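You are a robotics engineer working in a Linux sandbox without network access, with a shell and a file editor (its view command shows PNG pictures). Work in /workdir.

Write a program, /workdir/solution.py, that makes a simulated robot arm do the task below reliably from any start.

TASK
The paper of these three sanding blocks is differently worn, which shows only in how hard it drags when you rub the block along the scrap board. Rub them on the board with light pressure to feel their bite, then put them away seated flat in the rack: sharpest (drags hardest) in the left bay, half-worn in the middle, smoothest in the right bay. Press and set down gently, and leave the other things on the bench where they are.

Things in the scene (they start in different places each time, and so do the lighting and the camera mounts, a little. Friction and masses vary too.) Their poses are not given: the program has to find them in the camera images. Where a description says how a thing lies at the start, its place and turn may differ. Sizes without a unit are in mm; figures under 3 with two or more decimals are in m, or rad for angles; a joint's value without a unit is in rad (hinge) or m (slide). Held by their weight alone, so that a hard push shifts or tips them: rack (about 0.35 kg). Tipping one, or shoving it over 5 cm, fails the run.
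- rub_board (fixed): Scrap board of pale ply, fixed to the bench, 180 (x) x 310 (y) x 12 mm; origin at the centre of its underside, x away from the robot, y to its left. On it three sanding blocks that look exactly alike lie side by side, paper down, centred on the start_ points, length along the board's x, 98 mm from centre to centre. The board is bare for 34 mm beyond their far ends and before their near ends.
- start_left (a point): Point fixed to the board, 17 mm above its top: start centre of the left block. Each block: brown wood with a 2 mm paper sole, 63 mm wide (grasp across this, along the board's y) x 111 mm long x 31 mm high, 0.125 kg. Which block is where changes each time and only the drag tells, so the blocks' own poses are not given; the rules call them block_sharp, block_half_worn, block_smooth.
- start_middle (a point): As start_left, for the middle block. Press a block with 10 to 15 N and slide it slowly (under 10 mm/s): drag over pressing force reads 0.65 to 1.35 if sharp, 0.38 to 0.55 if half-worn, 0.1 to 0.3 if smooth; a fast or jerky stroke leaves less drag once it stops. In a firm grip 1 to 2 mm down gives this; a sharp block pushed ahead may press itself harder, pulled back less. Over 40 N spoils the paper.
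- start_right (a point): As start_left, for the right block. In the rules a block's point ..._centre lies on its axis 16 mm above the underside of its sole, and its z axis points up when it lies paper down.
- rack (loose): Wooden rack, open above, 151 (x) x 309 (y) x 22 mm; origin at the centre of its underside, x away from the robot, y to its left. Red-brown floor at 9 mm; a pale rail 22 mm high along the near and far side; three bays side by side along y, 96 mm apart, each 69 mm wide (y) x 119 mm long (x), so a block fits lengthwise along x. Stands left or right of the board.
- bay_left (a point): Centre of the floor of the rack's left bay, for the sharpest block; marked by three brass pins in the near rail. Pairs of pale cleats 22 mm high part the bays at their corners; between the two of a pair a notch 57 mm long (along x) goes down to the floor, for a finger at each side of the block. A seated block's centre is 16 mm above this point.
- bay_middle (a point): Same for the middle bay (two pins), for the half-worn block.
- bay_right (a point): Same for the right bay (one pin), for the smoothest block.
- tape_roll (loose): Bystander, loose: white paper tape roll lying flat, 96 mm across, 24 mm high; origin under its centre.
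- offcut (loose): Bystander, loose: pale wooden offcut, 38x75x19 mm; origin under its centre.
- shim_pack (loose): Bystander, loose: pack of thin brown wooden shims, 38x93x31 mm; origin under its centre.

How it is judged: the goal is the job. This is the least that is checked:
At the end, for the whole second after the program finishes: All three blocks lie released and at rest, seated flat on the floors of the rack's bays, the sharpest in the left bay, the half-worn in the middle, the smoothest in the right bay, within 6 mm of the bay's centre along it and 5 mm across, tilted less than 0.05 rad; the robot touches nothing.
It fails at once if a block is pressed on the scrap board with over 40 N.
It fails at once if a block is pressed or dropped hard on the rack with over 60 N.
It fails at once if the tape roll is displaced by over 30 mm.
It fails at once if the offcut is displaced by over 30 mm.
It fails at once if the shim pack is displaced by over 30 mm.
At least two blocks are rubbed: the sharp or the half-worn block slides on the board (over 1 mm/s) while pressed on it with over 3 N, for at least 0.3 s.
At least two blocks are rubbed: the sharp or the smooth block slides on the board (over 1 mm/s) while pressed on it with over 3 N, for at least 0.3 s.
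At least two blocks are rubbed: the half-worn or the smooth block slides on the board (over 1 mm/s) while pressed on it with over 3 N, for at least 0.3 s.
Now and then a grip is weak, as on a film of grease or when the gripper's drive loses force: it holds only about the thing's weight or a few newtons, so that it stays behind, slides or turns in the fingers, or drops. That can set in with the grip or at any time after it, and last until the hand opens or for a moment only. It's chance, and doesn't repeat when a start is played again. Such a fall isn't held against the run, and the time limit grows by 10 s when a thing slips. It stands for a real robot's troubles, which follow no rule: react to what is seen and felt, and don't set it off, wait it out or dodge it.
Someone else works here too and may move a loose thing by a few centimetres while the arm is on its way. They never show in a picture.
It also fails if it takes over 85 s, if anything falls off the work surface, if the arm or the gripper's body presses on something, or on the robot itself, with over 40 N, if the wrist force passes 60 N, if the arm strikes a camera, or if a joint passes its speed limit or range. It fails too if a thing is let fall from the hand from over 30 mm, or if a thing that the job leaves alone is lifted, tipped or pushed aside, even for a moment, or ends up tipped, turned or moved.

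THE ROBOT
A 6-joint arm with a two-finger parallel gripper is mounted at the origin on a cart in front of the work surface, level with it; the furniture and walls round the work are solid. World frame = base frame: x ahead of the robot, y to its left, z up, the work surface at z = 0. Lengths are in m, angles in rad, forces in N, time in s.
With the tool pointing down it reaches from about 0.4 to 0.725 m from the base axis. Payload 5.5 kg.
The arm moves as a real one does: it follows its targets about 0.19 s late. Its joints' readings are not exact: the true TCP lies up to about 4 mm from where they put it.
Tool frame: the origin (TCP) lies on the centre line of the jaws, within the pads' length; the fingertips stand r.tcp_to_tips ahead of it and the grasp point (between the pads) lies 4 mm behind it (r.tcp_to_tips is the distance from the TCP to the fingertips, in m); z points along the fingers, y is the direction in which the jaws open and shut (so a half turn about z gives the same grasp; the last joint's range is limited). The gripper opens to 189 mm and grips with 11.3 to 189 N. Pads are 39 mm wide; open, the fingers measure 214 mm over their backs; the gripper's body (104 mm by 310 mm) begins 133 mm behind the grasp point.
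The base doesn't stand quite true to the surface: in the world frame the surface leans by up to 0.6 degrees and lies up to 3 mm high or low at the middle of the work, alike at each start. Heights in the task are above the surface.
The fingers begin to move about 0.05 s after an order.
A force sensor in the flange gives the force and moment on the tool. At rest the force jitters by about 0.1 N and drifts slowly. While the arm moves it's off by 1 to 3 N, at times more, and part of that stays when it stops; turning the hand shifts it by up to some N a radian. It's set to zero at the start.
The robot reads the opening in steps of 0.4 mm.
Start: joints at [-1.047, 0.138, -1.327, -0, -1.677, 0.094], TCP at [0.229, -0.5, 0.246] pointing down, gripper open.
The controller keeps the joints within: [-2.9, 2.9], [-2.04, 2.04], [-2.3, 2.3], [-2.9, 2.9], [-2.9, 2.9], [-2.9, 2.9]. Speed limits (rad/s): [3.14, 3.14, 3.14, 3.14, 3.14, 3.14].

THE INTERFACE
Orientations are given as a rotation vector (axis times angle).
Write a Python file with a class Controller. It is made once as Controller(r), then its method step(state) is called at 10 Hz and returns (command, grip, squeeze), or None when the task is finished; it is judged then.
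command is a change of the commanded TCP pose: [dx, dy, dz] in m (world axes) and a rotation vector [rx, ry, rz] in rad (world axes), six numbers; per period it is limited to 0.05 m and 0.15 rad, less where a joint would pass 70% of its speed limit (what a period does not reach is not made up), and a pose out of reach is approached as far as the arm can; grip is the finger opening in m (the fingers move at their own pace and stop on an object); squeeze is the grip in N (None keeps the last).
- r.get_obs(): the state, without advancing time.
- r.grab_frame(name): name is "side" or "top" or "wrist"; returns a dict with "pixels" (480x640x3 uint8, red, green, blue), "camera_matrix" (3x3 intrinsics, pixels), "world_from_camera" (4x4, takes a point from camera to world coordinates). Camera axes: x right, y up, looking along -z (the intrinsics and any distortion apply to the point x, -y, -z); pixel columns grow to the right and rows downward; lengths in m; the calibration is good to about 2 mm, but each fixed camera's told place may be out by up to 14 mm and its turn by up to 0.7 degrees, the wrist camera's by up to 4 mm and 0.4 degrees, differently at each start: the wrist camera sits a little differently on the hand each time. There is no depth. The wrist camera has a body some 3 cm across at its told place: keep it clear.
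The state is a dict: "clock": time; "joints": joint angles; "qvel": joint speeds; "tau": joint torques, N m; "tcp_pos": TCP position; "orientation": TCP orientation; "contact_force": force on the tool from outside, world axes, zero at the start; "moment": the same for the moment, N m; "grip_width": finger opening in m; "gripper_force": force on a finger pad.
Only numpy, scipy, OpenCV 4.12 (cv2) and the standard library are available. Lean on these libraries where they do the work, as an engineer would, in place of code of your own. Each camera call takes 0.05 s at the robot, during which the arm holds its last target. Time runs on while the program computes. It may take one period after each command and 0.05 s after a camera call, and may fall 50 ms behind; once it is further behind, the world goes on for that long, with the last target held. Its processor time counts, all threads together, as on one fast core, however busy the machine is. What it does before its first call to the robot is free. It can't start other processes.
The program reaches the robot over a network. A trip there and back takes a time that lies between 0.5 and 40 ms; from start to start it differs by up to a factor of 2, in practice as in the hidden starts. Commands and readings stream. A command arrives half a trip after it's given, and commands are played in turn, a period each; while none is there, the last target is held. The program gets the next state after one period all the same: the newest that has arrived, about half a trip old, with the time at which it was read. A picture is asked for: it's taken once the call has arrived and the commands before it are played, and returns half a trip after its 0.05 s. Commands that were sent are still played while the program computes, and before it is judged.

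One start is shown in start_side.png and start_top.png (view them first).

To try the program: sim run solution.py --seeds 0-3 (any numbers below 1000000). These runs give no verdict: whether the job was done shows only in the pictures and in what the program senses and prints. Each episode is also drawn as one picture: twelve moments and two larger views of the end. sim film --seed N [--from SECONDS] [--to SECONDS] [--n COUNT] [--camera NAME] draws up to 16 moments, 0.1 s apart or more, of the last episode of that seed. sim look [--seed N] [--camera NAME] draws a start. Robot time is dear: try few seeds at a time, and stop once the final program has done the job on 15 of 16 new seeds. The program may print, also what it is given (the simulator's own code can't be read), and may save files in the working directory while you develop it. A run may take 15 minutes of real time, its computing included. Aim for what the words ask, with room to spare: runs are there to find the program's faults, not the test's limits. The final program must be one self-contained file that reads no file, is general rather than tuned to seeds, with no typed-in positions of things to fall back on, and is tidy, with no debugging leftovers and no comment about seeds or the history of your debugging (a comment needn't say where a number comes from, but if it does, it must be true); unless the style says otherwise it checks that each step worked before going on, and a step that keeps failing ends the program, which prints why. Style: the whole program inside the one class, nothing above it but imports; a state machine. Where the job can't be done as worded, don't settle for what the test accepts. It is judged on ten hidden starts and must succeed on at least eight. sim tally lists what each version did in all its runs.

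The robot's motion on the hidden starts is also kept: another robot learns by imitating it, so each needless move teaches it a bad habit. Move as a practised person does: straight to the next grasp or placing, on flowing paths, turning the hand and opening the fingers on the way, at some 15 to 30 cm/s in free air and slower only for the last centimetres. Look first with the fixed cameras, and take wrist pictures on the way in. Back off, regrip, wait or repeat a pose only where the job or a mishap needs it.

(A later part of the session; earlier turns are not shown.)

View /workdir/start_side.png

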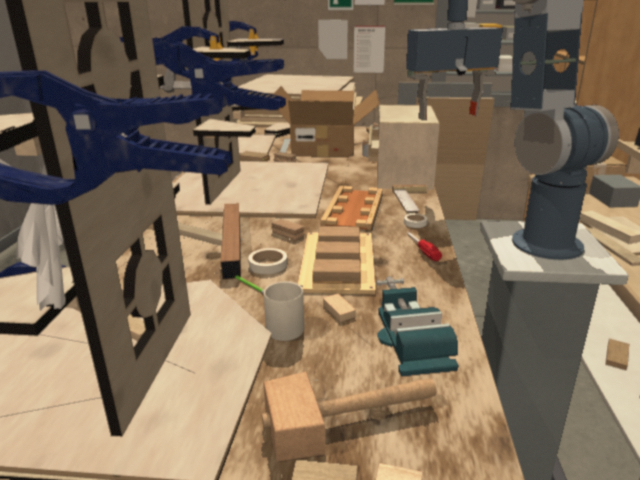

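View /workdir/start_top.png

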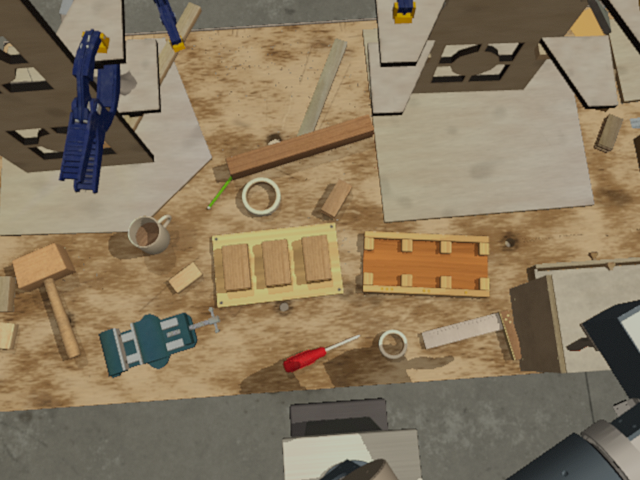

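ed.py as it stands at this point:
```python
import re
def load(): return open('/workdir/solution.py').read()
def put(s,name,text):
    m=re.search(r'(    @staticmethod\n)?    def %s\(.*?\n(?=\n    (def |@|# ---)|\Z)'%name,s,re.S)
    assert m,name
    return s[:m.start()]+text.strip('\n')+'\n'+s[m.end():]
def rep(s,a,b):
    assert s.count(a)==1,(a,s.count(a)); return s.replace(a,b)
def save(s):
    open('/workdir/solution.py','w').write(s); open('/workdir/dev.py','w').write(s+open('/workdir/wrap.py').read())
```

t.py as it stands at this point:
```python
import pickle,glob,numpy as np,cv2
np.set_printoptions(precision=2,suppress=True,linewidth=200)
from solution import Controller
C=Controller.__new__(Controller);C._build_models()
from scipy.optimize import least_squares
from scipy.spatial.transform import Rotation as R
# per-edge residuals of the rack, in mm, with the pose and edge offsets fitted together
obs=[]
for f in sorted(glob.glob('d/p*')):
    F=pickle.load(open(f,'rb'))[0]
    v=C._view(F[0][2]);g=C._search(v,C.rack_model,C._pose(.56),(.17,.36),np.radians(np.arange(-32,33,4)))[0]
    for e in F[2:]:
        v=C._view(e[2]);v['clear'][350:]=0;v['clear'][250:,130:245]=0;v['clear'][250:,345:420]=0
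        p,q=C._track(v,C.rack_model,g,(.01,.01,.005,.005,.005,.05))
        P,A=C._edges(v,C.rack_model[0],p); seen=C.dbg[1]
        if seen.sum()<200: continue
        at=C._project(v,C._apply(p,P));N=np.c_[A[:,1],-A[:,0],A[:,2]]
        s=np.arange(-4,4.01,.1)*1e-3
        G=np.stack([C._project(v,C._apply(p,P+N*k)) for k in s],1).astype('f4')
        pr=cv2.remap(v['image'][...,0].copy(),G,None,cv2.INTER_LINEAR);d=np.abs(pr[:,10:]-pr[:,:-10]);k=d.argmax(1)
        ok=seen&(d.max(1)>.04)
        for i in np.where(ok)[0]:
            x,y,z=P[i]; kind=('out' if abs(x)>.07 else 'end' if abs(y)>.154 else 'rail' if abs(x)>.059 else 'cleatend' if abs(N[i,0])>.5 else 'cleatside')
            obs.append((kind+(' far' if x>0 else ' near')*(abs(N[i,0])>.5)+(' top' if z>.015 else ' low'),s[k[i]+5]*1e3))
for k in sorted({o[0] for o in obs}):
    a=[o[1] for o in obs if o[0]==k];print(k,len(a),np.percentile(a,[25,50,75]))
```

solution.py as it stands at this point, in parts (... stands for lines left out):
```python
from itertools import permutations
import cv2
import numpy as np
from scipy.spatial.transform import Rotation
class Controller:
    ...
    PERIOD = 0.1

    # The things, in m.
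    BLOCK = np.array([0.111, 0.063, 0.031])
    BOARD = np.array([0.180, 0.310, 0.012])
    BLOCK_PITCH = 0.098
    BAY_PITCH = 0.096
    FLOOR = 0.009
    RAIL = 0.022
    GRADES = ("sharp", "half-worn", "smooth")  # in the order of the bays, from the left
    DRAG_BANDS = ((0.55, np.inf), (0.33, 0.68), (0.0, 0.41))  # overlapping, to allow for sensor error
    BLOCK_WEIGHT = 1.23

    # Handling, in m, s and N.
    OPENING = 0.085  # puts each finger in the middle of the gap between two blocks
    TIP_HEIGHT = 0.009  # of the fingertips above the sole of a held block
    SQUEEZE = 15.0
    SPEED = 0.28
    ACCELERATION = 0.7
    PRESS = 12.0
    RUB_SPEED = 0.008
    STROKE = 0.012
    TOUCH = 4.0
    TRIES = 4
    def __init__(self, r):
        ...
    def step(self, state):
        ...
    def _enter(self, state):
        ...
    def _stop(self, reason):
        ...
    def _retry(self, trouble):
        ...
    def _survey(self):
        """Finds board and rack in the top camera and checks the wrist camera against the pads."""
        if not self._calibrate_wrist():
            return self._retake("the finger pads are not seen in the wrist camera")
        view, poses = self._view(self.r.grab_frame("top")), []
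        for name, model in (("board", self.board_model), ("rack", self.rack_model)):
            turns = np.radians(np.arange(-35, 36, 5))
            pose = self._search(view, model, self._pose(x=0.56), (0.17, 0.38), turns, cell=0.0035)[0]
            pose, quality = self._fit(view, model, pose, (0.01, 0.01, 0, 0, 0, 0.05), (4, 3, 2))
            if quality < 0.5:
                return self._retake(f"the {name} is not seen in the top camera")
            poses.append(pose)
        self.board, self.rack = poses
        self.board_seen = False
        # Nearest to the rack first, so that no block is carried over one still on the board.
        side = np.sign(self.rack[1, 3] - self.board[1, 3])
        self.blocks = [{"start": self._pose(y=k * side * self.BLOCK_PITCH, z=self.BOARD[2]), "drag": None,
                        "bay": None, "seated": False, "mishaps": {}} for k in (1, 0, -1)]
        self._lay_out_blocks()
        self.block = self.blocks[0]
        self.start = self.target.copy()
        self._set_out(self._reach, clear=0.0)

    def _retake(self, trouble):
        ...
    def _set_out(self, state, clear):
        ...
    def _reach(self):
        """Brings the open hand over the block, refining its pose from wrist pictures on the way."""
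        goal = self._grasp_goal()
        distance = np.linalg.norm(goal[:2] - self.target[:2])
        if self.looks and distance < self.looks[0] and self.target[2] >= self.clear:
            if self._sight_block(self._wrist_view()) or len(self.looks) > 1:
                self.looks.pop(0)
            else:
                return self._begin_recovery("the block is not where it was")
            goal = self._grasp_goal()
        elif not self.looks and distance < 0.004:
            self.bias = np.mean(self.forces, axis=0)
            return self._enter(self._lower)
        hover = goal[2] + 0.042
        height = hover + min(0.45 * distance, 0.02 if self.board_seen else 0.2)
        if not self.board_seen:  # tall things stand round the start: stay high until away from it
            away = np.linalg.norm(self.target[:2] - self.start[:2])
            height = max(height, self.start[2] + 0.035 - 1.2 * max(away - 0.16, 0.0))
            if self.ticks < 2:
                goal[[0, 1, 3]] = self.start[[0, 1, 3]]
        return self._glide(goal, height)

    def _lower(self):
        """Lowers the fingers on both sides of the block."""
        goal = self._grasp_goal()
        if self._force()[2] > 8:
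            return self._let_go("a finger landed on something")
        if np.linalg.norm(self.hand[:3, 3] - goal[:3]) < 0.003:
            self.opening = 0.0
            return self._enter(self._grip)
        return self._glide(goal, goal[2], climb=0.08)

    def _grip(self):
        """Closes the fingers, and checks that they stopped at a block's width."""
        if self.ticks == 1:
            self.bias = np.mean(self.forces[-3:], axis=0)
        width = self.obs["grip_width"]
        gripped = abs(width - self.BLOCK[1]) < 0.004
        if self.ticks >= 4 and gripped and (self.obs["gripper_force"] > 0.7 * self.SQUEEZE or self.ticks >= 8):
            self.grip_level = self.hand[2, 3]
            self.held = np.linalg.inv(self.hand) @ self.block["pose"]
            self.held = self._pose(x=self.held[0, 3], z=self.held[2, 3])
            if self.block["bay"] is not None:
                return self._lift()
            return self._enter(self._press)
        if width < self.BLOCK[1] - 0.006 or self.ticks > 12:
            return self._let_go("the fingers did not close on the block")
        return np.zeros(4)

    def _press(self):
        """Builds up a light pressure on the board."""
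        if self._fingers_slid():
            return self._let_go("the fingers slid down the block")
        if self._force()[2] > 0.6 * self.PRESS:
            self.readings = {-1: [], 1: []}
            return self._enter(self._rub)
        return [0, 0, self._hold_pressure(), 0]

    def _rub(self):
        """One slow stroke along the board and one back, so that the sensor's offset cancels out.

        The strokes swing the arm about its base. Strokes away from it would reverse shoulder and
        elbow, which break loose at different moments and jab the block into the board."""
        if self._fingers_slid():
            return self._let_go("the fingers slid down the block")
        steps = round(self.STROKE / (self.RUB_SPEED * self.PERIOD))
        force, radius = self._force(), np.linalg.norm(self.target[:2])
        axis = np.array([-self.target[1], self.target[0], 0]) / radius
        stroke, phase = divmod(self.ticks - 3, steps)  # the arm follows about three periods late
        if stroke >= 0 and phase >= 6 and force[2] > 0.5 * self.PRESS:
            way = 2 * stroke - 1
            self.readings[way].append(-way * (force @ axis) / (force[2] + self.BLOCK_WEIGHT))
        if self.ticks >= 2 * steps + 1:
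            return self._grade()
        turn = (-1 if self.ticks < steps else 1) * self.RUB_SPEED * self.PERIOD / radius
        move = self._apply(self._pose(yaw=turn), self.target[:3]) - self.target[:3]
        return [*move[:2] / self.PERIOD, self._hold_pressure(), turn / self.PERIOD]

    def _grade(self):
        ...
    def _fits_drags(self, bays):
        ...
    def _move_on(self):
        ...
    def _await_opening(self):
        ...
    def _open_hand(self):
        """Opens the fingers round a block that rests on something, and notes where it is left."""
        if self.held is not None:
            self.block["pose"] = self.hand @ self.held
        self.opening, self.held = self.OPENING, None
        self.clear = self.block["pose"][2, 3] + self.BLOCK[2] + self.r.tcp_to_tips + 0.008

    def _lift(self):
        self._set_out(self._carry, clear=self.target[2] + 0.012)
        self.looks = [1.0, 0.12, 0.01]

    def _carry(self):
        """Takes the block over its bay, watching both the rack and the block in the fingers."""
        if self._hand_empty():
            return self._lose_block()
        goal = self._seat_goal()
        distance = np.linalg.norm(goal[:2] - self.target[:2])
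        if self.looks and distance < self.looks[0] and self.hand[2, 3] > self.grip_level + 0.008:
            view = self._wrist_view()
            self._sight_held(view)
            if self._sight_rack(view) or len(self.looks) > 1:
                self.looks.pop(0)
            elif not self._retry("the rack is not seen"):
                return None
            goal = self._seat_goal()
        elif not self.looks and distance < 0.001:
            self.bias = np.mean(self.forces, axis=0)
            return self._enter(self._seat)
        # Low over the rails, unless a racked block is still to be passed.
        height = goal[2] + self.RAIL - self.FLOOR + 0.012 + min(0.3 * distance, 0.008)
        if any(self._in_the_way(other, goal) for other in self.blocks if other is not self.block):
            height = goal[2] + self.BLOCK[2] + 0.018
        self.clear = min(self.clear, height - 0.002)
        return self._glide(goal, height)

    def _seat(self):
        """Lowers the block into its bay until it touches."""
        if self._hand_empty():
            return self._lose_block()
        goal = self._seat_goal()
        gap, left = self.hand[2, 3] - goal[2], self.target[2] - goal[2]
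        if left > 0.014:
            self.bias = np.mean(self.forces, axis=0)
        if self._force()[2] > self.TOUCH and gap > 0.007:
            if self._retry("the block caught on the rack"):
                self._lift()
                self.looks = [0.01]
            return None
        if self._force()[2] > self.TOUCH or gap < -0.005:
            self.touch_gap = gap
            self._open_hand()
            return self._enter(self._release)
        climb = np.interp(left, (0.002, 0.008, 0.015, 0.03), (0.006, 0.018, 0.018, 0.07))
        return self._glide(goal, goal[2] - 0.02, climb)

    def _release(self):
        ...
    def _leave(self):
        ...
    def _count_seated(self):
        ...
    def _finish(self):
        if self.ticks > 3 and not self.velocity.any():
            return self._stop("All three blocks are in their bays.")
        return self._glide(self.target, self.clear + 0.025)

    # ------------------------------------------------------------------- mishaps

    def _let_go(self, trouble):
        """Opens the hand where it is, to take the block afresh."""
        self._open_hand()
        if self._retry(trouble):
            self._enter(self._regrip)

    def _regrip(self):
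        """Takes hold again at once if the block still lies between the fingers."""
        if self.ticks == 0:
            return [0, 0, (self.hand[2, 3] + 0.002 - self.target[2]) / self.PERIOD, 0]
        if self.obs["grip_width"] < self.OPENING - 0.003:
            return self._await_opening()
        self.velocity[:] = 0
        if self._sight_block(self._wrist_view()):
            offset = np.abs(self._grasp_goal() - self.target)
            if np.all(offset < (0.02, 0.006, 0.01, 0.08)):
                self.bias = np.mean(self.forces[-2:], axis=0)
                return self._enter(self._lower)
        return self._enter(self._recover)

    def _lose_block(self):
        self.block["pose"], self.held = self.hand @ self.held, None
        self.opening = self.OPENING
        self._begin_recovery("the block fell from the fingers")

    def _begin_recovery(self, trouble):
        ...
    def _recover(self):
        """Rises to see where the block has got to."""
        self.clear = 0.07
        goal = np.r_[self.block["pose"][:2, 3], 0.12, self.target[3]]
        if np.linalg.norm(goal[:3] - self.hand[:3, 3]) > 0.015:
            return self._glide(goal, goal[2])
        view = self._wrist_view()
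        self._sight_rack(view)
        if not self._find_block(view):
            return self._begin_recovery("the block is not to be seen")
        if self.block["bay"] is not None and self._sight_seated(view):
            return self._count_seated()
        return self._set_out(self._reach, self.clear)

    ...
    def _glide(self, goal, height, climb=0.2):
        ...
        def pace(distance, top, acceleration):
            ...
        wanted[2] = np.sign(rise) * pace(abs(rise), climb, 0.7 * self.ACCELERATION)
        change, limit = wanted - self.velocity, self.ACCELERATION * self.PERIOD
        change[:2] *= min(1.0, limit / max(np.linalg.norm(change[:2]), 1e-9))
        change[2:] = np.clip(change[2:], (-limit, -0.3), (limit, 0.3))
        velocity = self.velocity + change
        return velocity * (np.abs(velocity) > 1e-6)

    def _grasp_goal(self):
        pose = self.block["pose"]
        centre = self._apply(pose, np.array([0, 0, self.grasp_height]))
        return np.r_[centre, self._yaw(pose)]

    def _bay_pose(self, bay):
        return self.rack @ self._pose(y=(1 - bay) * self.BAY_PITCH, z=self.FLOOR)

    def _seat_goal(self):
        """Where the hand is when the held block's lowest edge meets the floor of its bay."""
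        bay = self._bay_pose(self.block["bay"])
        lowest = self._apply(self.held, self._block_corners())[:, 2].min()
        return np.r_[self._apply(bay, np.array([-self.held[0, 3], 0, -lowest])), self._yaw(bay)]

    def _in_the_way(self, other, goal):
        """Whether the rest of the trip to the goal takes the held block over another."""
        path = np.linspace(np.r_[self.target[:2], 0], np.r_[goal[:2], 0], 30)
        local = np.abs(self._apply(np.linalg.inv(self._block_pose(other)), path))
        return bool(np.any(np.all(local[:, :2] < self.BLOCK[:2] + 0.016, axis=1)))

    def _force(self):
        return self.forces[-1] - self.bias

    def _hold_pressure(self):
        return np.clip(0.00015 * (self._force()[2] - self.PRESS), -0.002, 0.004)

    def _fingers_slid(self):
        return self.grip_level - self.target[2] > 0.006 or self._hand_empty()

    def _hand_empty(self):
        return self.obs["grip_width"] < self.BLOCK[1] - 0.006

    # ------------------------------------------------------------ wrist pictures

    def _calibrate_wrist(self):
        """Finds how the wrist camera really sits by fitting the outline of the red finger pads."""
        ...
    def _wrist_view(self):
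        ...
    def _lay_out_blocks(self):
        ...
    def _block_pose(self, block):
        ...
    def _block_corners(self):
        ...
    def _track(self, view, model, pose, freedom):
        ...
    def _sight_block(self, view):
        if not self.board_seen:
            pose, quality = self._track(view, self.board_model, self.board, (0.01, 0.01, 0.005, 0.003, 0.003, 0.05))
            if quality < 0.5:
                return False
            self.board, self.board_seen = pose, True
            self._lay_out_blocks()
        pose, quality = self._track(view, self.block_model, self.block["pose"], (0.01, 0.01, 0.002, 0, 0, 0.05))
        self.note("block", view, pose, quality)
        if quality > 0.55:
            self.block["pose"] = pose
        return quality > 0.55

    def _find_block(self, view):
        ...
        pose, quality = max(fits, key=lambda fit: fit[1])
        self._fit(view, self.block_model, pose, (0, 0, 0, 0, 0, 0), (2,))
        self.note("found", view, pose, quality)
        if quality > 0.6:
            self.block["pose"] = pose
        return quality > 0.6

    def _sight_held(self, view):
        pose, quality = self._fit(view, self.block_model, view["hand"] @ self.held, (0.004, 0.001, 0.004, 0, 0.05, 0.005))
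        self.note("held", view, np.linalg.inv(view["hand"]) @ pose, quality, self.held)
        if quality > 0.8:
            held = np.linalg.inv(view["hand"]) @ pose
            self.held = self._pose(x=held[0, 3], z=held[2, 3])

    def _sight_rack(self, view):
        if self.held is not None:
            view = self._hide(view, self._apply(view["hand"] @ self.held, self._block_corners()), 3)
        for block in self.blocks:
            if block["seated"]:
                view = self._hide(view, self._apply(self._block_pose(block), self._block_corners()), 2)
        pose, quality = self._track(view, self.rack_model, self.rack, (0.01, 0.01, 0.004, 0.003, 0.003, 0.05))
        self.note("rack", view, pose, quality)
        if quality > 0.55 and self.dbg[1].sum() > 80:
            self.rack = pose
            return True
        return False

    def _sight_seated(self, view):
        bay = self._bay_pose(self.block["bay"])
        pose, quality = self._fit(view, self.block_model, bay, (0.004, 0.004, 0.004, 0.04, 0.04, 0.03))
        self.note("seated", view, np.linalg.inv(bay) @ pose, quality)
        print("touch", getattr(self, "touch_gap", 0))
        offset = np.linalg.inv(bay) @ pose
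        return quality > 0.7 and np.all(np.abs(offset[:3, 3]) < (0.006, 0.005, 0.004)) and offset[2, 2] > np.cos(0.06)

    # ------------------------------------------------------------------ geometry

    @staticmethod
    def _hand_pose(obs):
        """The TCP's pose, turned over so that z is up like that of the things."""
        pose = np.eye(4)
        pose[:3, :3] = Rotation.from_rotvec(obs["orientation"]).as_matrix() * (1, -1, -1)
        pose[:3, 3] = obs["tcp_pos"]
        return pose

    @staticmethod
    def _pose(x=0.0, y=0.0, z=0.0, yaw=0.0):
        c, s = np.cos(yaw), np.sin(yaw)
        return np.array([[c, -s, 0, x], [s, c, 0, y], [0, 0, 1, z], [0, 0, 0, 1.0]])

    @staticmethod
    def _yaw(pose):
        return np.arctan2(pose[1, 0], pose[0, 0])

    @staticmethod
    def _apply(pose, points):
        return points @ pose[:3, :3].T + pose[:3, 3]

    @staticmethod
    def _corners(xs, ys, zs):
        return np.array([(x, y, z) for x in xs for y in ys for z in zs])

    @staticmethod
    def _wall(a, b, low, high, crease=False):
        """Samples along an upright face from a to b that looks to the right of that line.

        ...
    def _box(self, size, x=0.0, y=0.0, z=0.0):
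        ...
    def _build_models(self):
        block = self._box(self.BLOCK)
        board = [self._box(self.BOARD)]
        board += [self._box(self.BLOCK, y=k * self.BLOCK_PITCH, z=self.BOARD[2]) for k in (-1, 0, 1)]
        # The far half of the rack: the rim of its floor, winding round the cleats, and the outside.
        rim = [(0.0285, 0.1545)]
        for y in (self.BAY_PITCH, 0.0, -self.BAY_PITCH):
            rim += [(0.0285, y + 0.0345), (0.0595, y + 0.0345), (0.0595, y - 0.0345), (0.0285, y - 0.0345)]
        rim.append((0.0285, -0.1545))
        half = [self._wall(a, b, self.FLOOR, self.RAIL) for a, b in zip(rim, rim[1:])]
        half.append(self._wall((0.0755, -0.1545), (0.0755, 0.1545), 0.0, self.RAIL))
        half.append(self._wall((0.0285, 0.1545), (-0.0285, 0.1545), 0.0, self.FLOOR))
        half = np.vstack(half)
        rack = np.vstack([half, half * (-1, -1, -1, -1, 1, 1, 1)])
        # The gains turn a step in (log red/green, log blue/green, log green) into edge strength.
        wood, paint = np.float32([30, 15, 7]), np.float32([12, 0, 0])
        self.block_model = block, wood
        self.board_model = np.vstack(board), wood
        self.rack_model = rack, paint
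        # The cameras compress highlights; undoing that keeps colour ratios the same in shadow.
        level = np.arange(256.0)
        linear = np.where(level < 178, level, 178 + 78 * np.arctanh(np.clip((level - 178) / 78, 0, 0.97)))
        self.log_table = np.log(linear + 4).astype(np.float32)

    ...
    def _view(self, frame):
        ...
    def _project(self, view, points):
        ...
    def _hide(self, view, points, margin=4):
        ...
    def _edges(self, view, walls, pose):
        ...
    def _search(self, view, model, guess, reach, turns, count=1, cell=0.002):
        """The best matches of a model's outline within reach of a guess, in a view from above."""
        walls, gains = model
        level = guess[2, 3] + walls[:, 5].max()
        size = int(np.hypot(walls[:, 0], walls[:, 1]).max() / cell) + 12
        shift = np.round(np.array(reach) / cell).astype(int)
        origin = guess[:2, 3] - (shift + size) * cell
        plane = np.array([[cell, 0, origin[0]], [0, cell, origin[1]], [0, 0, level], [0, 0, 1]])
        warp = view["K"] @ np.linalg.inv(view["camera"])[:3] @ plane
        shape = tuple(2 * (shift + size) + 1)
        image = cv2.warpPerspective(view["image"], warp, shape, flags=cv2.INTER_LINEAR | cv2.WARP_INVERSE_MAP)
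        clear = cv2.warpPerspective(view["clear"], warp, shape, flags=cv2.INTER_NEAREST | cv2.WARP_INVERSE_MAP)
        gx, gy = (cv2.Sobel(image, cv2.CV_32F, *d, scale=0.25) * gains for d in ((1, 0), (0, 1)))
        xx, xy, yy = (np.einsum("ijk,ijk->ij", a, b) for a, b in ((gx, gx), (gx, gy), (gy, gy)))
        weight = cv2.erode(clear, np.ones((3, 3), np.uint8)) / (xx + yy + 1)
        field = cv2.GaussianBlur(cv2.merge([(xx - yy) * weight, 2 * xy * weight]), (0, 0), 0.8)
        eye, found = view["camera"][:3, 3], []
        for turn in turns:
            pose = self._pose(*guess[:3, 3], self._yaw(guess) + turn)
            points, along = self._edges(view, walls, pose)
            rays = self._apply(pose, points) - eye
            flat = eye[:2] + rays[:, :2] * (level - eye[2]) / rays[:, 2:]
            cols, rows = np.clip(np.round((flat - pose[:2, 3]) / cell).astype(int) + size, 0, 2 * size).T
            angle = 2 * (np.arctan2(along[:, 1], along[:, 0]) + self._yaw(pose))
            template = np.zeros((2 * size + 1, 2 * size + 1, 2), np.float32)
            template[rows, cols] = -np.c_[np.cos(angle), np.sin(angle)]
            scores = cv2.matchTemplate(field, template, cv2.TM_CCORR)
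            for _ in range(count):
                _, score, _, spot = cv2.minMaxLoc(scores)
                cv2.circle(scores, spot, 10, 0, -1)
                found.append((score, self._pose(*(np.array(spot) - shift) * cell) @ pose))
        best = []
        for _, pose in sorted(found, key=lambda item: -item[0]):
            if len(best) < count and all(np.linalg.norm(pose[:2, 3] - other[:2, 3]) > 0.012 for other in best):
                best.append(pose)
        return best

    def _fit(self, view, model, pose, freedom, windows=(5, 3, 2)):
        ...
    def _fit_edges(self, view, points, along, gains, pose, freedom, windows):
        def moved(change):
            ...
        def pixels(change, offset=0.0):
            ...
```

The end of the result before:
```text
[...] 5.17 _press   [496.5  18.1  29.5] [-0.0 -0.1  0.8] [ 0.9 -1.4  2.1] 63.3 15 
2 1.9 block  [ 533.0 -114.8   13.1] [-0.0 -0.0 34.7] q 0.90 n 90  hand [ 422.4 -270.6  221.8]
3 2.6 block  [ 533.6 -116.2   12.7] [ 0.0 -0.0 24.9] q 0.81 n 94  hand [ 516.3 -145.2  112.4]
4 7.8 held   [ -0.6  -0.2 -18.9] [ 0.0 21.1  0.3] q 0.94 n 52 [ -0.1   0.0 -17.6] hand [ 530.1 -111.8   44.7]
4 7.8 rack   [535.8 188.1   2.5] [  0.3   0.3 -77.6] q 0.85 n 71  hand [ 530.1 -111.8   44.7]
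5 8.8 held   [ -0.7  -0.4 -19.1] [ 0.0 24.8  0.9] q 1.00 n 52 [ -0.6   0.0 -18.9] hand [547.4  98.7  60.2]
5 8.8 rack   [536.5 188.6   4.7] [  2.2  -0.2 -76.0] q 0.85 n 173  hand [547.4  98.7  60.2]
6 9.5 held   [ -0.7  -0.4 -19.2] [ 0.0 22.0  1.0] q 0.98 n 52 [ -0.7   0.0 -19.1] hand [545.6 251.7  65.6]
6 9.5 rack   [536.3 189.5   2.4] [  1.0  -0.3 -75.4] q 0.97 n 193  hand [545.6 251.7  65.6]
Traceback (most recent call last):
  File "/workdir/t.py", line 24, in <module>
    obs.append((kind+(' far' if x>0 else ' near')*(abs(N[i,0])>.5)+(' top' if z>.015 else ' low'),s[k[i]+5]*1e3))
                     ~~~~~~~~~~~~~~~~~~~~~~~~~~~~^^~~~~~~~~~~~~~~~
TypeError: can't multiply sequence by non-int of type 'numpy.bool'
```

```bash
cd /workdir; sed -i "s/\*(abs(N\[i,0\])>.5)/*int(abs(N[i,0])>.5)/" t.py; python3 t.py
cat > t2.py <<'E'
import pickle,cv2,numpy as np
D=pickle.load(open('d/r18195.pkl','rb'))
n=[x for x in D['notes'] if x[2]=='held'][0];m=[x for x in D['notes'] if x[2]=='block'][2]
o=[]
for x,(u,v) in((n,(220,190)),(m,(420,200))):
  im=cv2.resize(D['frames'][x[0]][2]['pixels'][v:v+180,u:u+140,::-1],None,fx=6,fy=6,interpolation=cv2.INTER_CUBIC)
  for p,s,g in zip(*x[5]): cv2.circle(im,tuple(((p-(u,v))*6+2.5).round().astype(int)),2,(0,255,0) if g else (255,0,0),-1)
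  o.append(im)
cv2.imwrite('m.png',np.hstack(o))
E
python3 t2.py
```

View /workdir/m.png

```text
cleatend far top 224 [-0.4  -0.2   0.03]
cleatend near low 192 [-0.5 -0.2  0.1]
cleatside low 488 [-0.4 -0.1  0.2]
cleatside top 348 [-0.6 -0.3  0.1]
end low 274 [-0.3  0.   0.4]
out far low 419 [-0.5 -0.2  0.1]
out far top 91 [-0.4 -0.1  0.1]
out near top 250 [-0.4 -0.2  0.2]
rail far top 522 [-0.2  0.1  0.3]
rail near low 342 [-0.5 -0.2  0.1]
```

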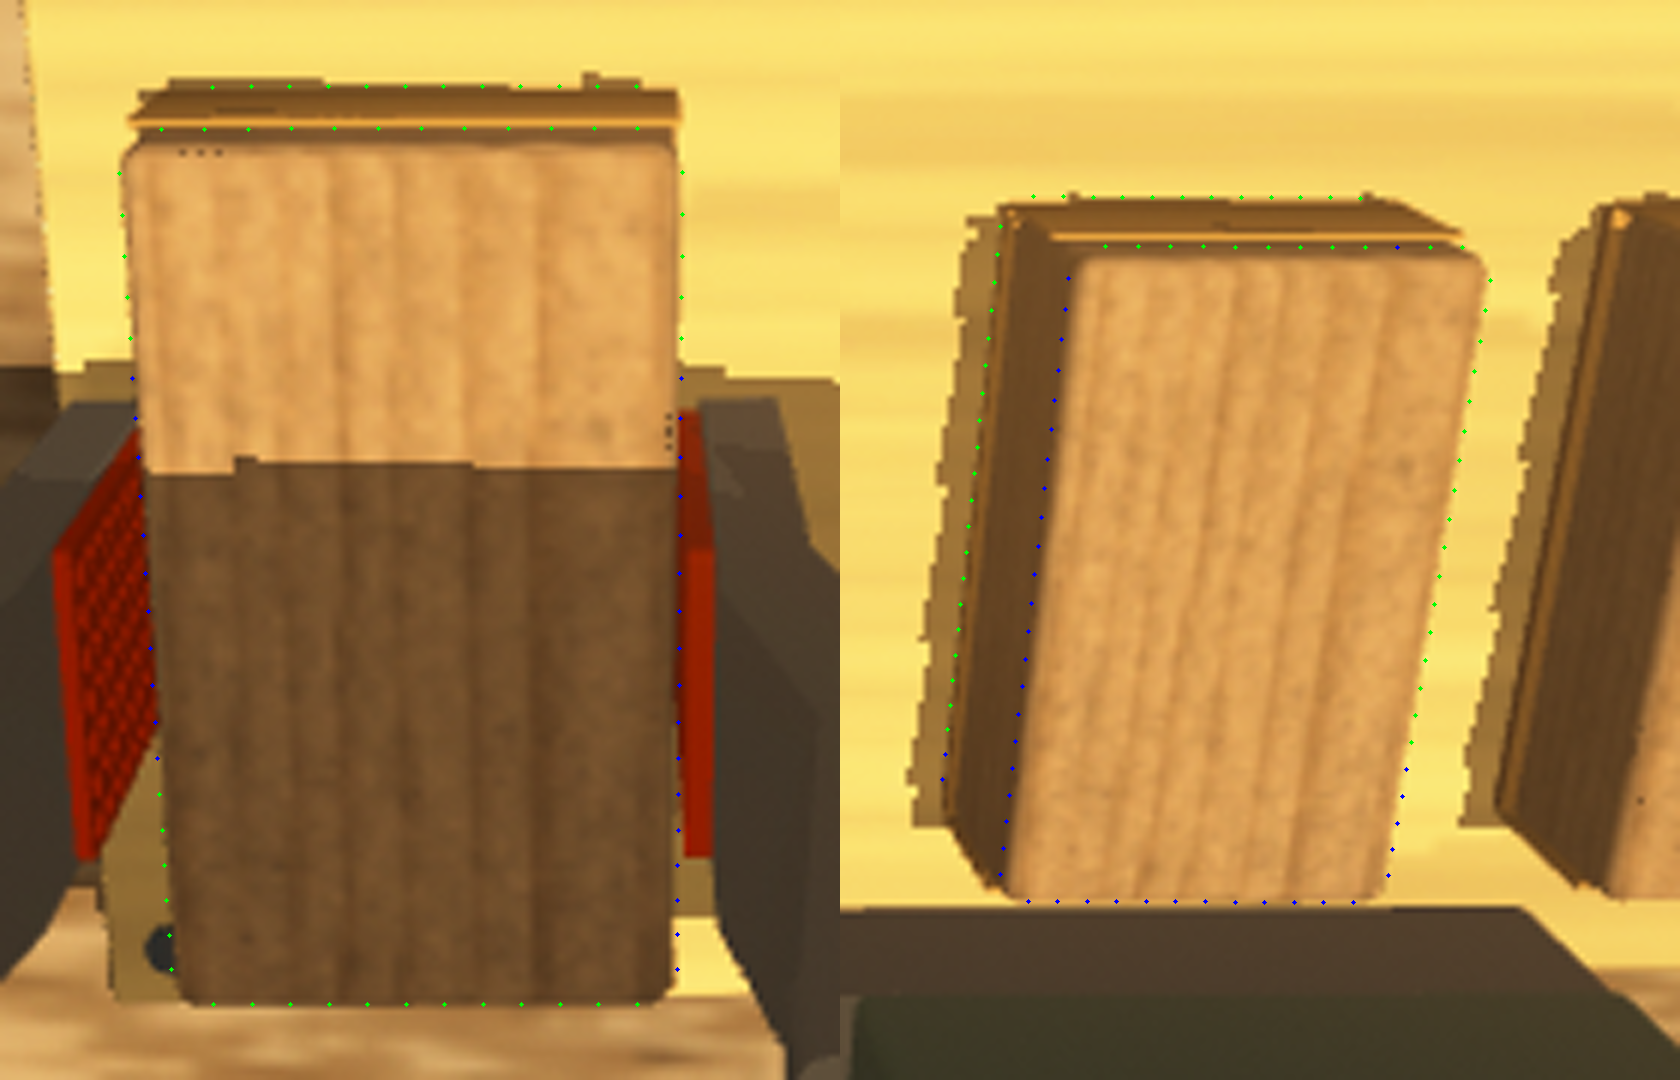

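```bash
cd /workdir; python3 - <<'E'
from ed import *
s=load()
s=put(s,'_wall','''
    @staticmethod
    def _outline(path, z, shown, inset=0.0):
        """Samples along the level edges of upright faces that look to the right of a path.

        Each row: x, y, z, the face's normal (2), and when the edge shows: 1 while the camera
        sees the face, -1 while it does not, 0 always."""
        rows = []
        for a, b in zip(np.array(path), np.array(path)[1:]):
            length = np.linalg.norm(b - a)
            along = (b - a) / length
            normal = np.array([along[1], -along[0]])
            for s in np.linspace(0.005, length - 0.005, max(2, int(length / 0.005))):
                rows.append([*(a + along * s - inset * normal), z, *normal, shown])
        return np.array(rows)
''')
s=put(s,'_box','''
    def _box_outline(self, size, bevel=(0.0, 0.0, 0.0)):
        ring = np.array([(1, -1), (1, 1), (-1, 1), (-1, -1), (1, -1)])
        return np.vstack([self._outline(ring * size[:2] / 2, 0.0, 1),
                          self._outline(ring * (size[:2] / 2 - bevel[:2]), size[2] - bevel[2], 0)])

    def _wall_outline(self, path, foot, top):
        return np.vstack([self._outline(path, foot, 1, 0.0002), self._outline(path, top - 0.0015, -1, 0.0003)])
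''')
a=s.index("        block = self._box(self.BLOCK)");b=s.index("        # The far half")
s=s[:a]+'''        block = self._box_outline(self.BLOCK, bevel=(0.002, 0.0007, 0.001))
        board = [self._box_outline(self.BOARD)]
        board += [block + (0, k * self.BLOCK_PITCH, self.BOARD[2], 0, 0, 0) for k in (-1, 0, 1)]
'''+s[b:]
a=s.index("        half = [self._wall(");b=s.index("        # The gains")
s=s[:a]+'''        half = np.vstack([self._wall_outline(rim, self.FLOOR, self.RAIL),
                          self._wall_outline([(0.0755, -0.1545), (0.0755, 0.1545)], 0.0, self.RAIL),
                          self._wall_outline([(0.0285, 0.1545), (-0.0285, 0.1545)], 0.0, self.FLOOR)])
        rack = np.vstack([half, half * (-1, -1, 1, -1, -1, 1)])
'''+s[b:]
s=put(s,'_edges','''
    def _edges(self, view, outline, pose):
        """Points and directions, in the thing's frame, of the edges that the camera can see."""
        eye = self._apply(np.linalg.inv(pose), view["camera"][:3, 3])
        facing = np.sum((eye[:2] - outline[:, :2]) * outline[:, 3:5], axis=1)
        shown = outline[facing * outline[:, 5] >= 0]
        return shown[:, :3], np.c_[-shown[:, 4], shown[:, 3], np.zeros(len(shown))]
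''')
s=s.replace("walls[:, 5].max()","walls[:, 2].max()").replace("walls","outline")
save(s)
E
cat > re_fit.py <<'E'
import pickle,glob,numpy as np,cv2,sys
from scipy.spatial.transform import Rotation as R
np.set_printoptions(precision=1,suppress=True,linewidth=200)
from solution import Controller
class Fake:
    tcp_to_tips=.008
    def get_obs(s): return s.o
    def grab_frame(s,n): return s.f
def ctl(D):
    r=Fake();r.o=D['log'][0][0];r.f=D['frames'][0][2];C=Controller(r);C._calibrate_wrist();return C
def view(C,D,i):
    k,_,f=D['frames'][i];C.r.f=f;C.obs=D['log'][min(k,len(D['log'])-1)][0];return C._wrist_view()
if __name__=='__main__':
  Ds=[pickle.load(open(f,'rb')) for f in glob.glob('d/r*')]
  for bev in[(0,0,.0015),(.0015,.0005,.001),(.002,.0007,.001),(.0025,.001,.001),(.002,.001,.0005)]:
    out={'held':[],'block':[],'seated':[]}
    for D in Ds:
        C=ctl(D);m=(C._box_outline(C.BLOCK,np.array(bev)),C.block_model[1])
        for i,t,w,p,q,dbg,ref,h,_ in D['notes']:
            if w=='held':
                v=view(C,D,i);p0=C._pose(p[0,3],0,p[2,3]);p1,q=C._fit(v,m,v['hand']@p0,(.004,.002,.004,0,.05,.005));p1=np.linalg.inv(v['hand'])@p1
                out[w].append([*(p1-p0)[:3,3]*1e3,*R.from_matrix(p1[:3,:3]).as_rotvec()*1e3,q*100])
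            if w=='block':
                v=view(C,D,i);p1,q=C._track(v,m,p,(.01,.01,.002,0,0,.05))
                out[w].append([*(p1-p)[:3,3]*1e3,q*100])
    print(bev)
    for k in('held','block'):print('  ',k,np.mean(out[k],0),np.std(out[k],0),np.min(out[k],0)[-1])
E
python3 re_fit.py
```

```text
(0, 0, 0.0015)
   held [ 0.  -0.5  0.1  0.  19.6  1.1 96.3] [0.1 0.2 0.2 0.  5.6 0.4 4.6] 82.6923076923077
   block [-0.  -0.2 -0.3 89.1] [0.3 0.9 0.8 8.9] 69.41176470588235
(0.0015, 0.0005, 0.001)
   held [ 0.3 -0.7  2.1  0.  24.5  0.9 95.7] [ 0.1  0.1  0.3  0.  22.8  0.4  4.1] 84.31372549019608
   block [ 0.2 -0.3  0.2 87.3] [ 0.8  0.9  0.9 10.2] 63.85542168674698
(0.002, 0.0007, 0.001)
   held [ 0.4 -0.8  2.9  0.  34.7  0.9 95. ] [ 0.1  0.2  0.3  0.  22.   0.4  4.6] 84.31372549019608
   block [ 0.5 -0.2  0.3 85.3] [ 1.   0.9  0.9 10.5] 56.98924731182796
(0.0025, 0.001, 0.001)
   held [ 0.6 -0.9  3.9  0.  38.4  0.8 94.4] [ 0.1  0.2  0.3  0.  12.6  0.4  5.9] 76.92307692307693
   block [ 0.7 -0.2  0.4 84.9] [ 1.4  1.   0.9 10.2] 54.83870967741935
(0.002, 0.001, 0.0005)
   held [ 0.5 -0.8  2.7  0.  33.7  0.6 95.6] [ 0.2  0.2  0.4  0.  22.9  0.4  4.6] 84.61538461538461
   block [ 0.6 -0.3  0.7 86.6] [0.9 1.  1.  9.9] 47.82608695652174
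```

```bash
cd /workdir; python3 - <<'E'
from ed import *
s=load()
s=put(s,'_box_outline','''
    def _box_outline(self, size):
        ring = np.array([(1, -1), (1, 1), (-1, 1), (-1, -1), (1, -1)]) * size[:2] / 2
        return np.vstack([self._outline(ring, 0.0, 1), self._outline(ring, size[2] - self.ROUNDING, 0)])
''')
s=rep(s,"top - 0.0015, -1","top - self.ROUNDING, -1")
s=rep(s,", bevel=(0.002, 0.0007, 0.001))",")")
s=rep(s,"    RAIL = 0.022\n","    RAIL = 0.022\n    ROUNDING = 0.0015  # a rounded top edge shows this much lower\n")
s=rep(s,"((0.55, np.inf), (0.33, 0.68), (0.0, 0.41))","((0.6, np.inf), (0.36, 0.68), (0.0, 0.44))")
s=rep(s,'"seated": False, "mishaps": {}}','"seated": False, "fallen": False, "mishaps": {}}')
s=put(s,'_lower','''
    def _lower(self):
        """Lowers the fingers on both sides of the block; slowly at the end where it fell among other things."""
        goal = self._grasp_goal()
        if self._force()[2] > 8:
            self.block["fallen"] = True
            return self._let_go("a finger landed on something")
        if np.linalg.norm(self.hand[:3, 3] - goal[:3]) < 0.003:
            return self._close()
        creep = self.block["fallen"] and self.target[2] - goal[2] < 0.012
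        return self._glide(goal, goal[2], climb=0.01 if creep else 0.04 if self.block["fallen"] else 0.09)

    def _close(self):
        self.opening = 0.0
        self._enter(self._grip)
''')
s=put(s,'_grip','''
    def _grip(self):
        """Closes the fingers, and checks that they hold something as wide as a block."""
        if self.ticks == 1:
            self.bias = np.mean(self.forces[-3:], axis=0)
        if self.ticks >= 4 and abs(self.obs["grip_width"] - self.BLOCK[1]) < 0.003 and not self._drive_weak():
            self.grip_level = self.hand[2, 3]
            self._note_held(np.linalg.inv(self.hand) @ self.block["pose"])
            return self._enter(self._press) if self.block["bay"] is None else self._lift()
        if self._hand_empty() or self.ticks > 7:
            return self._let_go("the fingers did not get a firm hold")
        return np.zeros(4)
''')
s=put(s,'_fingers_slid','''
    def _drive_weak(self):
        return self.obs["gripper_force"] < 0.6 * self.SQUEEZE

    def _grip_gives(self):
        """While pressing: whether the fingers have lost force or slide down the block."""
        return self._drive_weak() or self.grip_level - self.hand[2, 3] > 0.0012
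''')
s=s.replace('''self._fingers_slid():
            return self._let_go("the fingers slid down the block")''','''self._grip_gives() or self.ticks > 60:
            return self._let_go("the grip gave way")''',1).replace('''self._fingers_slid():
            return self._let_go("the fingers slid down the block")''','''self._grip_gives():
            return self._let_go("the grip gave way")''')
s=put(s,'_lift','''
    def _lift(self):
        self._set_out(self._carry, clear=self.target[2] + 0.022)
        self.looks = [np.inf, 0.12, 0.01]
''')
s=put(s,'_carry','''
    def _carry(self):
        """Takes the block over its bay, watching both the rack and the block in the fingers."""
        if self._hand_empty():
            return self._lose_block()
        goal = self._seat_goal()
        distance = np.linalg.norm(goal[:2] - self.target[:2])
        if self.looks and distance < self.looks[0] and self.hand[2, 3] > self.grip_level + 0.006:
            view = self._wrist_view()
            self._sight_held(view)
            if (view["hand"] @ self.held)[2, 3] < self.block["pose"][2, 3] + 0.003 and len(self.looks) == 3:
                return self._let_go("the block stayed behind")
            if (distance < 0.25 and self._sight_rack(view)) or len(self.looks) > 1:
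                self.looks.pop(0)
            elif not self._retry("the rack is not seen"):
                return None
            goal = self._seat_goal()
        elif not self.looks and distance < 0.001:
            return self._enter(self._seat)
        # Low, yet so that a block sliding out of the fingers clears the rails and the other blocks.
        height = goal[2] + self.RAIL - self.FLOOR + 0.012 + min(0.4 * distance, 0.012)
        for other in self.blocks:
            if other is not self.block and self._in_the_way(other, goal):
                height = max(height, goal[2] + self.BLOCK[2] + 0.027)
        self.clear = min(self.clear, height - 0.002)
        return self._glide(goal, height)
''')
s=rep(s,"        if left > 0.014:\n","        if left > 0.014 or self.ticks == 0:\n")
s=put(s,'_regrip','''
    def _regrip(self):
        """Takes hold again: at once if the fingers still flank the block, or else from above."""
        if self.obs["grip_width"] < self.OPENING - 0.003:
            return self._await_opening()
        if not self._sight_block(self._wrist_view()):
            return self._enter(self._recover)
        offset = np.abs(self._grasp_goal() - np.r_[self.hand[:3, 3], self.target[3]])
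        if np.all(offset < (0.005, 0.005, 0.004, 0.05)) and not self.block["fallen"]:
            return self._close()
        self._set_out(self._reach, self.clear)
        self.looks = [0.02]
        return None
''')
s=put(s,'_let_go','''
    def _let_go(self, trouble):
        """Opens the hand where it is, to take the block afresh."""
        self._open_hand()
        if self._retry(trouble):
            self._enter(self._regrip)
            if self.hand[2, 3] - self.target[2] > 0.003:  # stop pushing down
                return [0, 0, (self.hand[2, 3] - self.target[2]) / self.PERIOD, 0]
        return None
''')
s=rep(s,'''        if self.block["bay"] is not None and self._sight_seated(view):
            return self._count_seated()
''','''        if self.block["bay"] is not None and self._sight_seated(view):
            return self._count_seated()
        self.block["fallen"] = True
''')
s=put(s,'_grasp_goal','''
    def _grasp_goal(self):
        """Across the block's middle; higher, or off the middle, if something lies under the fingers there."""
        pose, choices = self.block["pose"], []
        for shift in (0.0, 0.015, -0.015, 0.03, -0.03) if self.block["fallen"] else (0.0,):
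            # Off the middle, the fingers must pass over the rack's cleats when the block is set down.
            tips = self._apply(pose, np.array([shift, 0, 0.017 if shift else self.TIP_HEIGHT]))
            tips[:2] = self._apply(pose, np.array([shift, 0, 0.02]))[:2]
            lift = max(self._ground(self._pose(*tips, self._yaw(pose))) + 0.004 - tips[2], 0) * self.block["fallen"]
            cost = max(lift, 0.006) + 0.4 * abs(shift)
            choices.append((cost, np.r_[tips + (0, 0, lift + self.r.tcp_to_tips), self._yaw(pose)]))
        return min(choices, key=lambda choice: choice[0])[1]

    def _ground(self, hand):
        """The height of the highest known thing under the open fingers."""
        across = self.OPENING / 2 + np.array([-0.002, 0.006, 0.015])
        points = self._apply(hand, self._corners(np.linspace(-0.022, 0.022, 5), np.r_[across, -across], (0.0,)))
        boxes = [(self.board, self.BOARD), (self.rack, (0.151, 0.309, self.FLOOR))]
        for side in (-1, 1):
            boxes.append((self.rack @ self._pose(x=side * 0.0675), (0.016, 0.309, self.RAIL)))
            boxes += [(self.rack @ self._pose(side * 0.044, k * self.BAY_PITCH), (0.031, 0.027, self.RAIL))
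                      for k in (-1.5, -0.5, 0.5, 1.5)]
        boxes += [(self._block_pose(other), self.BLOCK) for other in self.blocks if other is not self.block]
        return max((pose[2, 3] + size[2] for pose, size in boxes if self._over(pose, points, np.array(size) / 2)),
                   default=self.board[2, 3])

    def _over(self, pose, points, reach):
        """Whether any of the points is over a rectangle that reaches this far from a pose."""
        local = np.abs(self._apply(np.linalg.inv(pose), points))
        return bool(np.any(np.all(local[:, :2] < reach[:2], axis=1)))
''')
s=put(s,'_in_the_way','''
    def _in_the_way(self, other, goal):
        """Whether the rest of the trip to the goal takes the held block over another."""
        return self._over(self._block_pose(other), np.linspace(self.target[:3], goal[:3], 30), self.BLOCK + 0.016)
''')
s=put(s,'_sight_held','''
    def _sight_held(self, view):
        """Measures how the block sits in the fingers, where it may have slid or turned."""
        def fit(start):
            return self._fit(view, self.block_model, view["hand"] @ start, (0.005, 0.001, 0.005, 0, 0.06, 0.005))

        pose, quality = fit(self.held)
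        if quality < 0.8:
            starts = [self._pose(z=-drop) @ self.held @ self._pitch(pitch)
                      for drop in (0, 0.007, 0.014, 0.021) for pitch in (-0.3, -0.15, 0, 0.15, 0.3)]
            pose, quality = max(map(fit, starts), key=lambda result: result[1])
            fit(np.linalg.inv(view["hand"]) @ pose)
        self.note("held", view, np.linalg.inv(view["hand"]) @ pose, quality, self.held)
        if quality > 0.7:
            self._note_held(np.linalg.inv(view["hand"]) @ pose)

    def _note_held(self, pose):
        """The jaws centre and square the block; a pitch counts only when it is clearly there."""
        pitch = -np.arcsin(pose[2, 0])
        self.held = self._pose(x=pose[0, 3], z=pose[2, 3]) @ self._pitch(pitch if abs(pitch) > 0.06 else 0.0)
''')
s=rep(s,'''    @staticmethod
    def _yaw(pose):''','''    @staticmethod
    def _pitch(angle):
        c, s = np.cos(angle), np.sin(angle)
        return np.array([[c, 0, s, 0], [0, 1, 0, 0], [-s, 0, c, 0], [0, 0, 0, 1.0]])

    @staticmethod
    def _yaw(pose):''')
s=rep(s,'''        pose, quality = self._track(view, self.rack_model, self.rack, (0.01, 0.01, 0.004, 0.003, 0.003, 0.05))
''','''        rise = 0.0004 if any(block["seated"] for block in self.blocks) else 0.004  # only a full view gives its height
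        pose, quality = self._track(view, self.rack_model, self.rack, (0.01, 0.01, rise, 0.003, 0.003, 0.05))
''')
s=rep(s,'''        return quality > 0.7 and np.all(np.abs(offset[:3, 3]) < (0.006, 0.005, 0.004)) and offset[2, 2] > np.cos(0.06)''',
'''        return (quality > 0.7 and np.all(np.abs(offset[:2, 3]) < (0.006, 0.005)) and offset[2, 3] < 0.004
                and offset[2, 2] > np.cos(0.07))''')
s=rep(s,'''        print("touch", getattr(self, "touch_gap", 0))\n''','')
s=rep(s,'''            self.touch_gap = gap\n''','''            print("touch %.1f" % (gap*1e3))\n''')
s=rep(s,'''        pose, quality = self._track(view, self.block_model, self.block["pose"], (0.01, 0.01, 0.002, 0, 0, 0.05))
''','''        if self.block["fallen"]:
            pose, quality = self._fit(view, self.block_model, self.block["pose"], (0.005, 0.005, 0.004, 0.04, 0.04, 0.05))
        else:
            pose, quality = self._track(view, self.block_model, self.block["pose"], (0.01, 0.01, 0.002, 0, 0, 0.05))
''')
s=rep(s,"            pose = self._pose(*guess[:3, 3], self._yaw(guess) + turn)\n","            pose = self._pose(*guess[:3, 3], self._yaw(guess) + turn)\n")
save(s)
E
rm d/r*; sim run dev.py --seeds 6-13 | grep -v drawn
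```

```text
seed 6: ran (39.04 s, 0.12 s of it while the program computed)
  peaks (forces smoothed over 0.04 s; joint_speed as a share of its limit): {'wrist_N': 21.01, 'joint_speed': 0.19}
  printed:
    8.0 s: drag 0.32.
    touch -4.6
    13.5 s: the smooth block is in its bay.
    20.3 s: drag 0.69.
    touch -2.9
    25.1 s: the sharp block is in its bay.
    31.6 s: drag 0.50.
    touch -3.3
    37.2 s: the half-worn block is in its bay.
    All three blocks are in their bays.
    log 90995
seed 7: ran (37.64 s, 0.12 s of it while the program computed)
  peaks (forces smoothed over 0.04 s; joint_speed as a share of its limit): {'wrist_N': 20.93, 'joint_speed': 0.18}
  printed:
    7.6 s: drag 0.77.
    touch -1.2
    12.5 s: the sharp block is in its bay.
    19.3 s: drag 0.34.
    touch -2.1
    23.9 s: the smooth block is in its bay.
    30.4 s: drag 0.50.
    touch -1.9
    35.8 s: the half-worn block is in its bay.
    All three blocks are in their bays.
    log 82082
seed 8: ran (43.34 s, 0.22 s of it while the program computed)
  peaks (forces smoothed over 0.04 s; joint_speed as a share of its limit): {'wrist_N': 23.68, 'joint_speed': 0.2}; upsets: ['rack was moved 16 mm at 8.6 s']
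  printed:
    7.6 s: drag 0.31.
    touch -3.5
    12.7 s: the smooth block is in its bay.
    16.3 s: the grip gave way; trying again.
    17.2 s: the grip gave way; trying again.
    21.9 s: drag 0.88.
    touch -2.5
    26.4 s: the sharp block is in its bay.
    31.0 s: the grip gave way; trying again.
    36.1 s: drag 0.49.
    touch -2.8
    41.5 s: the half-worn block is in its bay.
    All three blocks are in their bays.
    log 22343
seed 9: ran (40.5 s, 0.13 s of it while the program computed)
  peaks (forces smoothed over 0.04 s; joint_speed as a share of its limit): {'wrist_N': 20.26, 'joint_speed': 0.2}; upsets: ['rack was moved 22 mm at 8.8 s']
  printed:
    7.8 s: drag 0.47.
    touch -3.0
    12.6 s: the half-worn block is in its bay.
    19.1 s: drag 0.70.
    touch -2.3
    23.8 s: the sharp block is in its bay.
    27.8 s: the grip gave way; trying again.
    32.8 s: drag 0.31.
    touch -2.7
    38.7 s: the smooth block is in its bay.
    All three blocks are in their bays.
    log 22221
seed 10: ran (42.78 s, 0.12 s of it while the program computed)
  peaks (forces smoothed over 0.04 s; joint_speed as a share of its limit): {'wrist_N': 23.12, 'joint_speed': 0.3}
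  printed:
    7.7 s: drag 0.50.
    touch -2.9
    12.5 s: the half-worn block is in its bay.
    19.3 s: drag 0.77.
    touch -1.9
    23.9 s: the sharp block is in its bay.
    29.1 s: the grip gave way; trying again.
    35.0 s: drag 0.36.
    touch -3.3
    41.0 s: the smooth block is in its bay.
    All three blocks are in their bays.
    log 51747
seed 11: ran (38.98 s, 0.06 s of it while the program computed)
  peaks (forces smoothed over 0.04 s; joint_speed as a share of its limit): {'wrist_N': 25.37, 'joint_speed': 0.21}
  printed:
    8.0 s: drag 0.84.
    touch -2.8
    12.4 s: the sharp block is in its bay.
    18.7 s: drag 0.58.
    touch -3.3
    24.1 s: the half-worn block is in its bay.
    31.0 s: drag 0.32.
    touch -3.7
    37.2 s: the smooth block is in its bay.
    All three blocks are in their bays.
    log 22558
seed 12: ran (38.55 s, 0.13 s of it while the program computed)
  peaks (forces smoothed over 0.04 s; joint_speed as a share of its limit): {'wrist_N': 20.26, 'joint_speed': 0.26}
  printed:
    7.5 s: drag 0.53.
    touch -4.2
    12.4 s: the half-worn block is in its bay.
    19.0 s: drag 0.75.
    touch -3.4
    24.6 s: the sharp block is in its bay.
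    31.6 s: drag 0.34.
    touch -4.4
    36.8 s: the smooth block is in its bay.
    All three blocks are in their bays.
    log 26119
seed 13: ran (36.9 s, 0.09 s of it while the program computed)
  peaks (forces smoothed over 0.04 s; joint_speed as a share of its limit): {'wrist_N': 25.83, 'joint_speed': 0.23}; upsets: ['rack was moved 32 mm at 3.0 s']
  printed:
    7.6 s: drag 0.84.
    touch -1.6
    12.2 s: the sharp block is in its bay.
    19.1 s: drag 0.60.
    touch -2.0
    23.7 s: the half-worn block is in its bay.
    30.4 s: drag 0.35.
    touch -2.4
    35.1 s: the smooth block is in its bay.
    All three blocks are in their bays.
    log 36024
8 run
```

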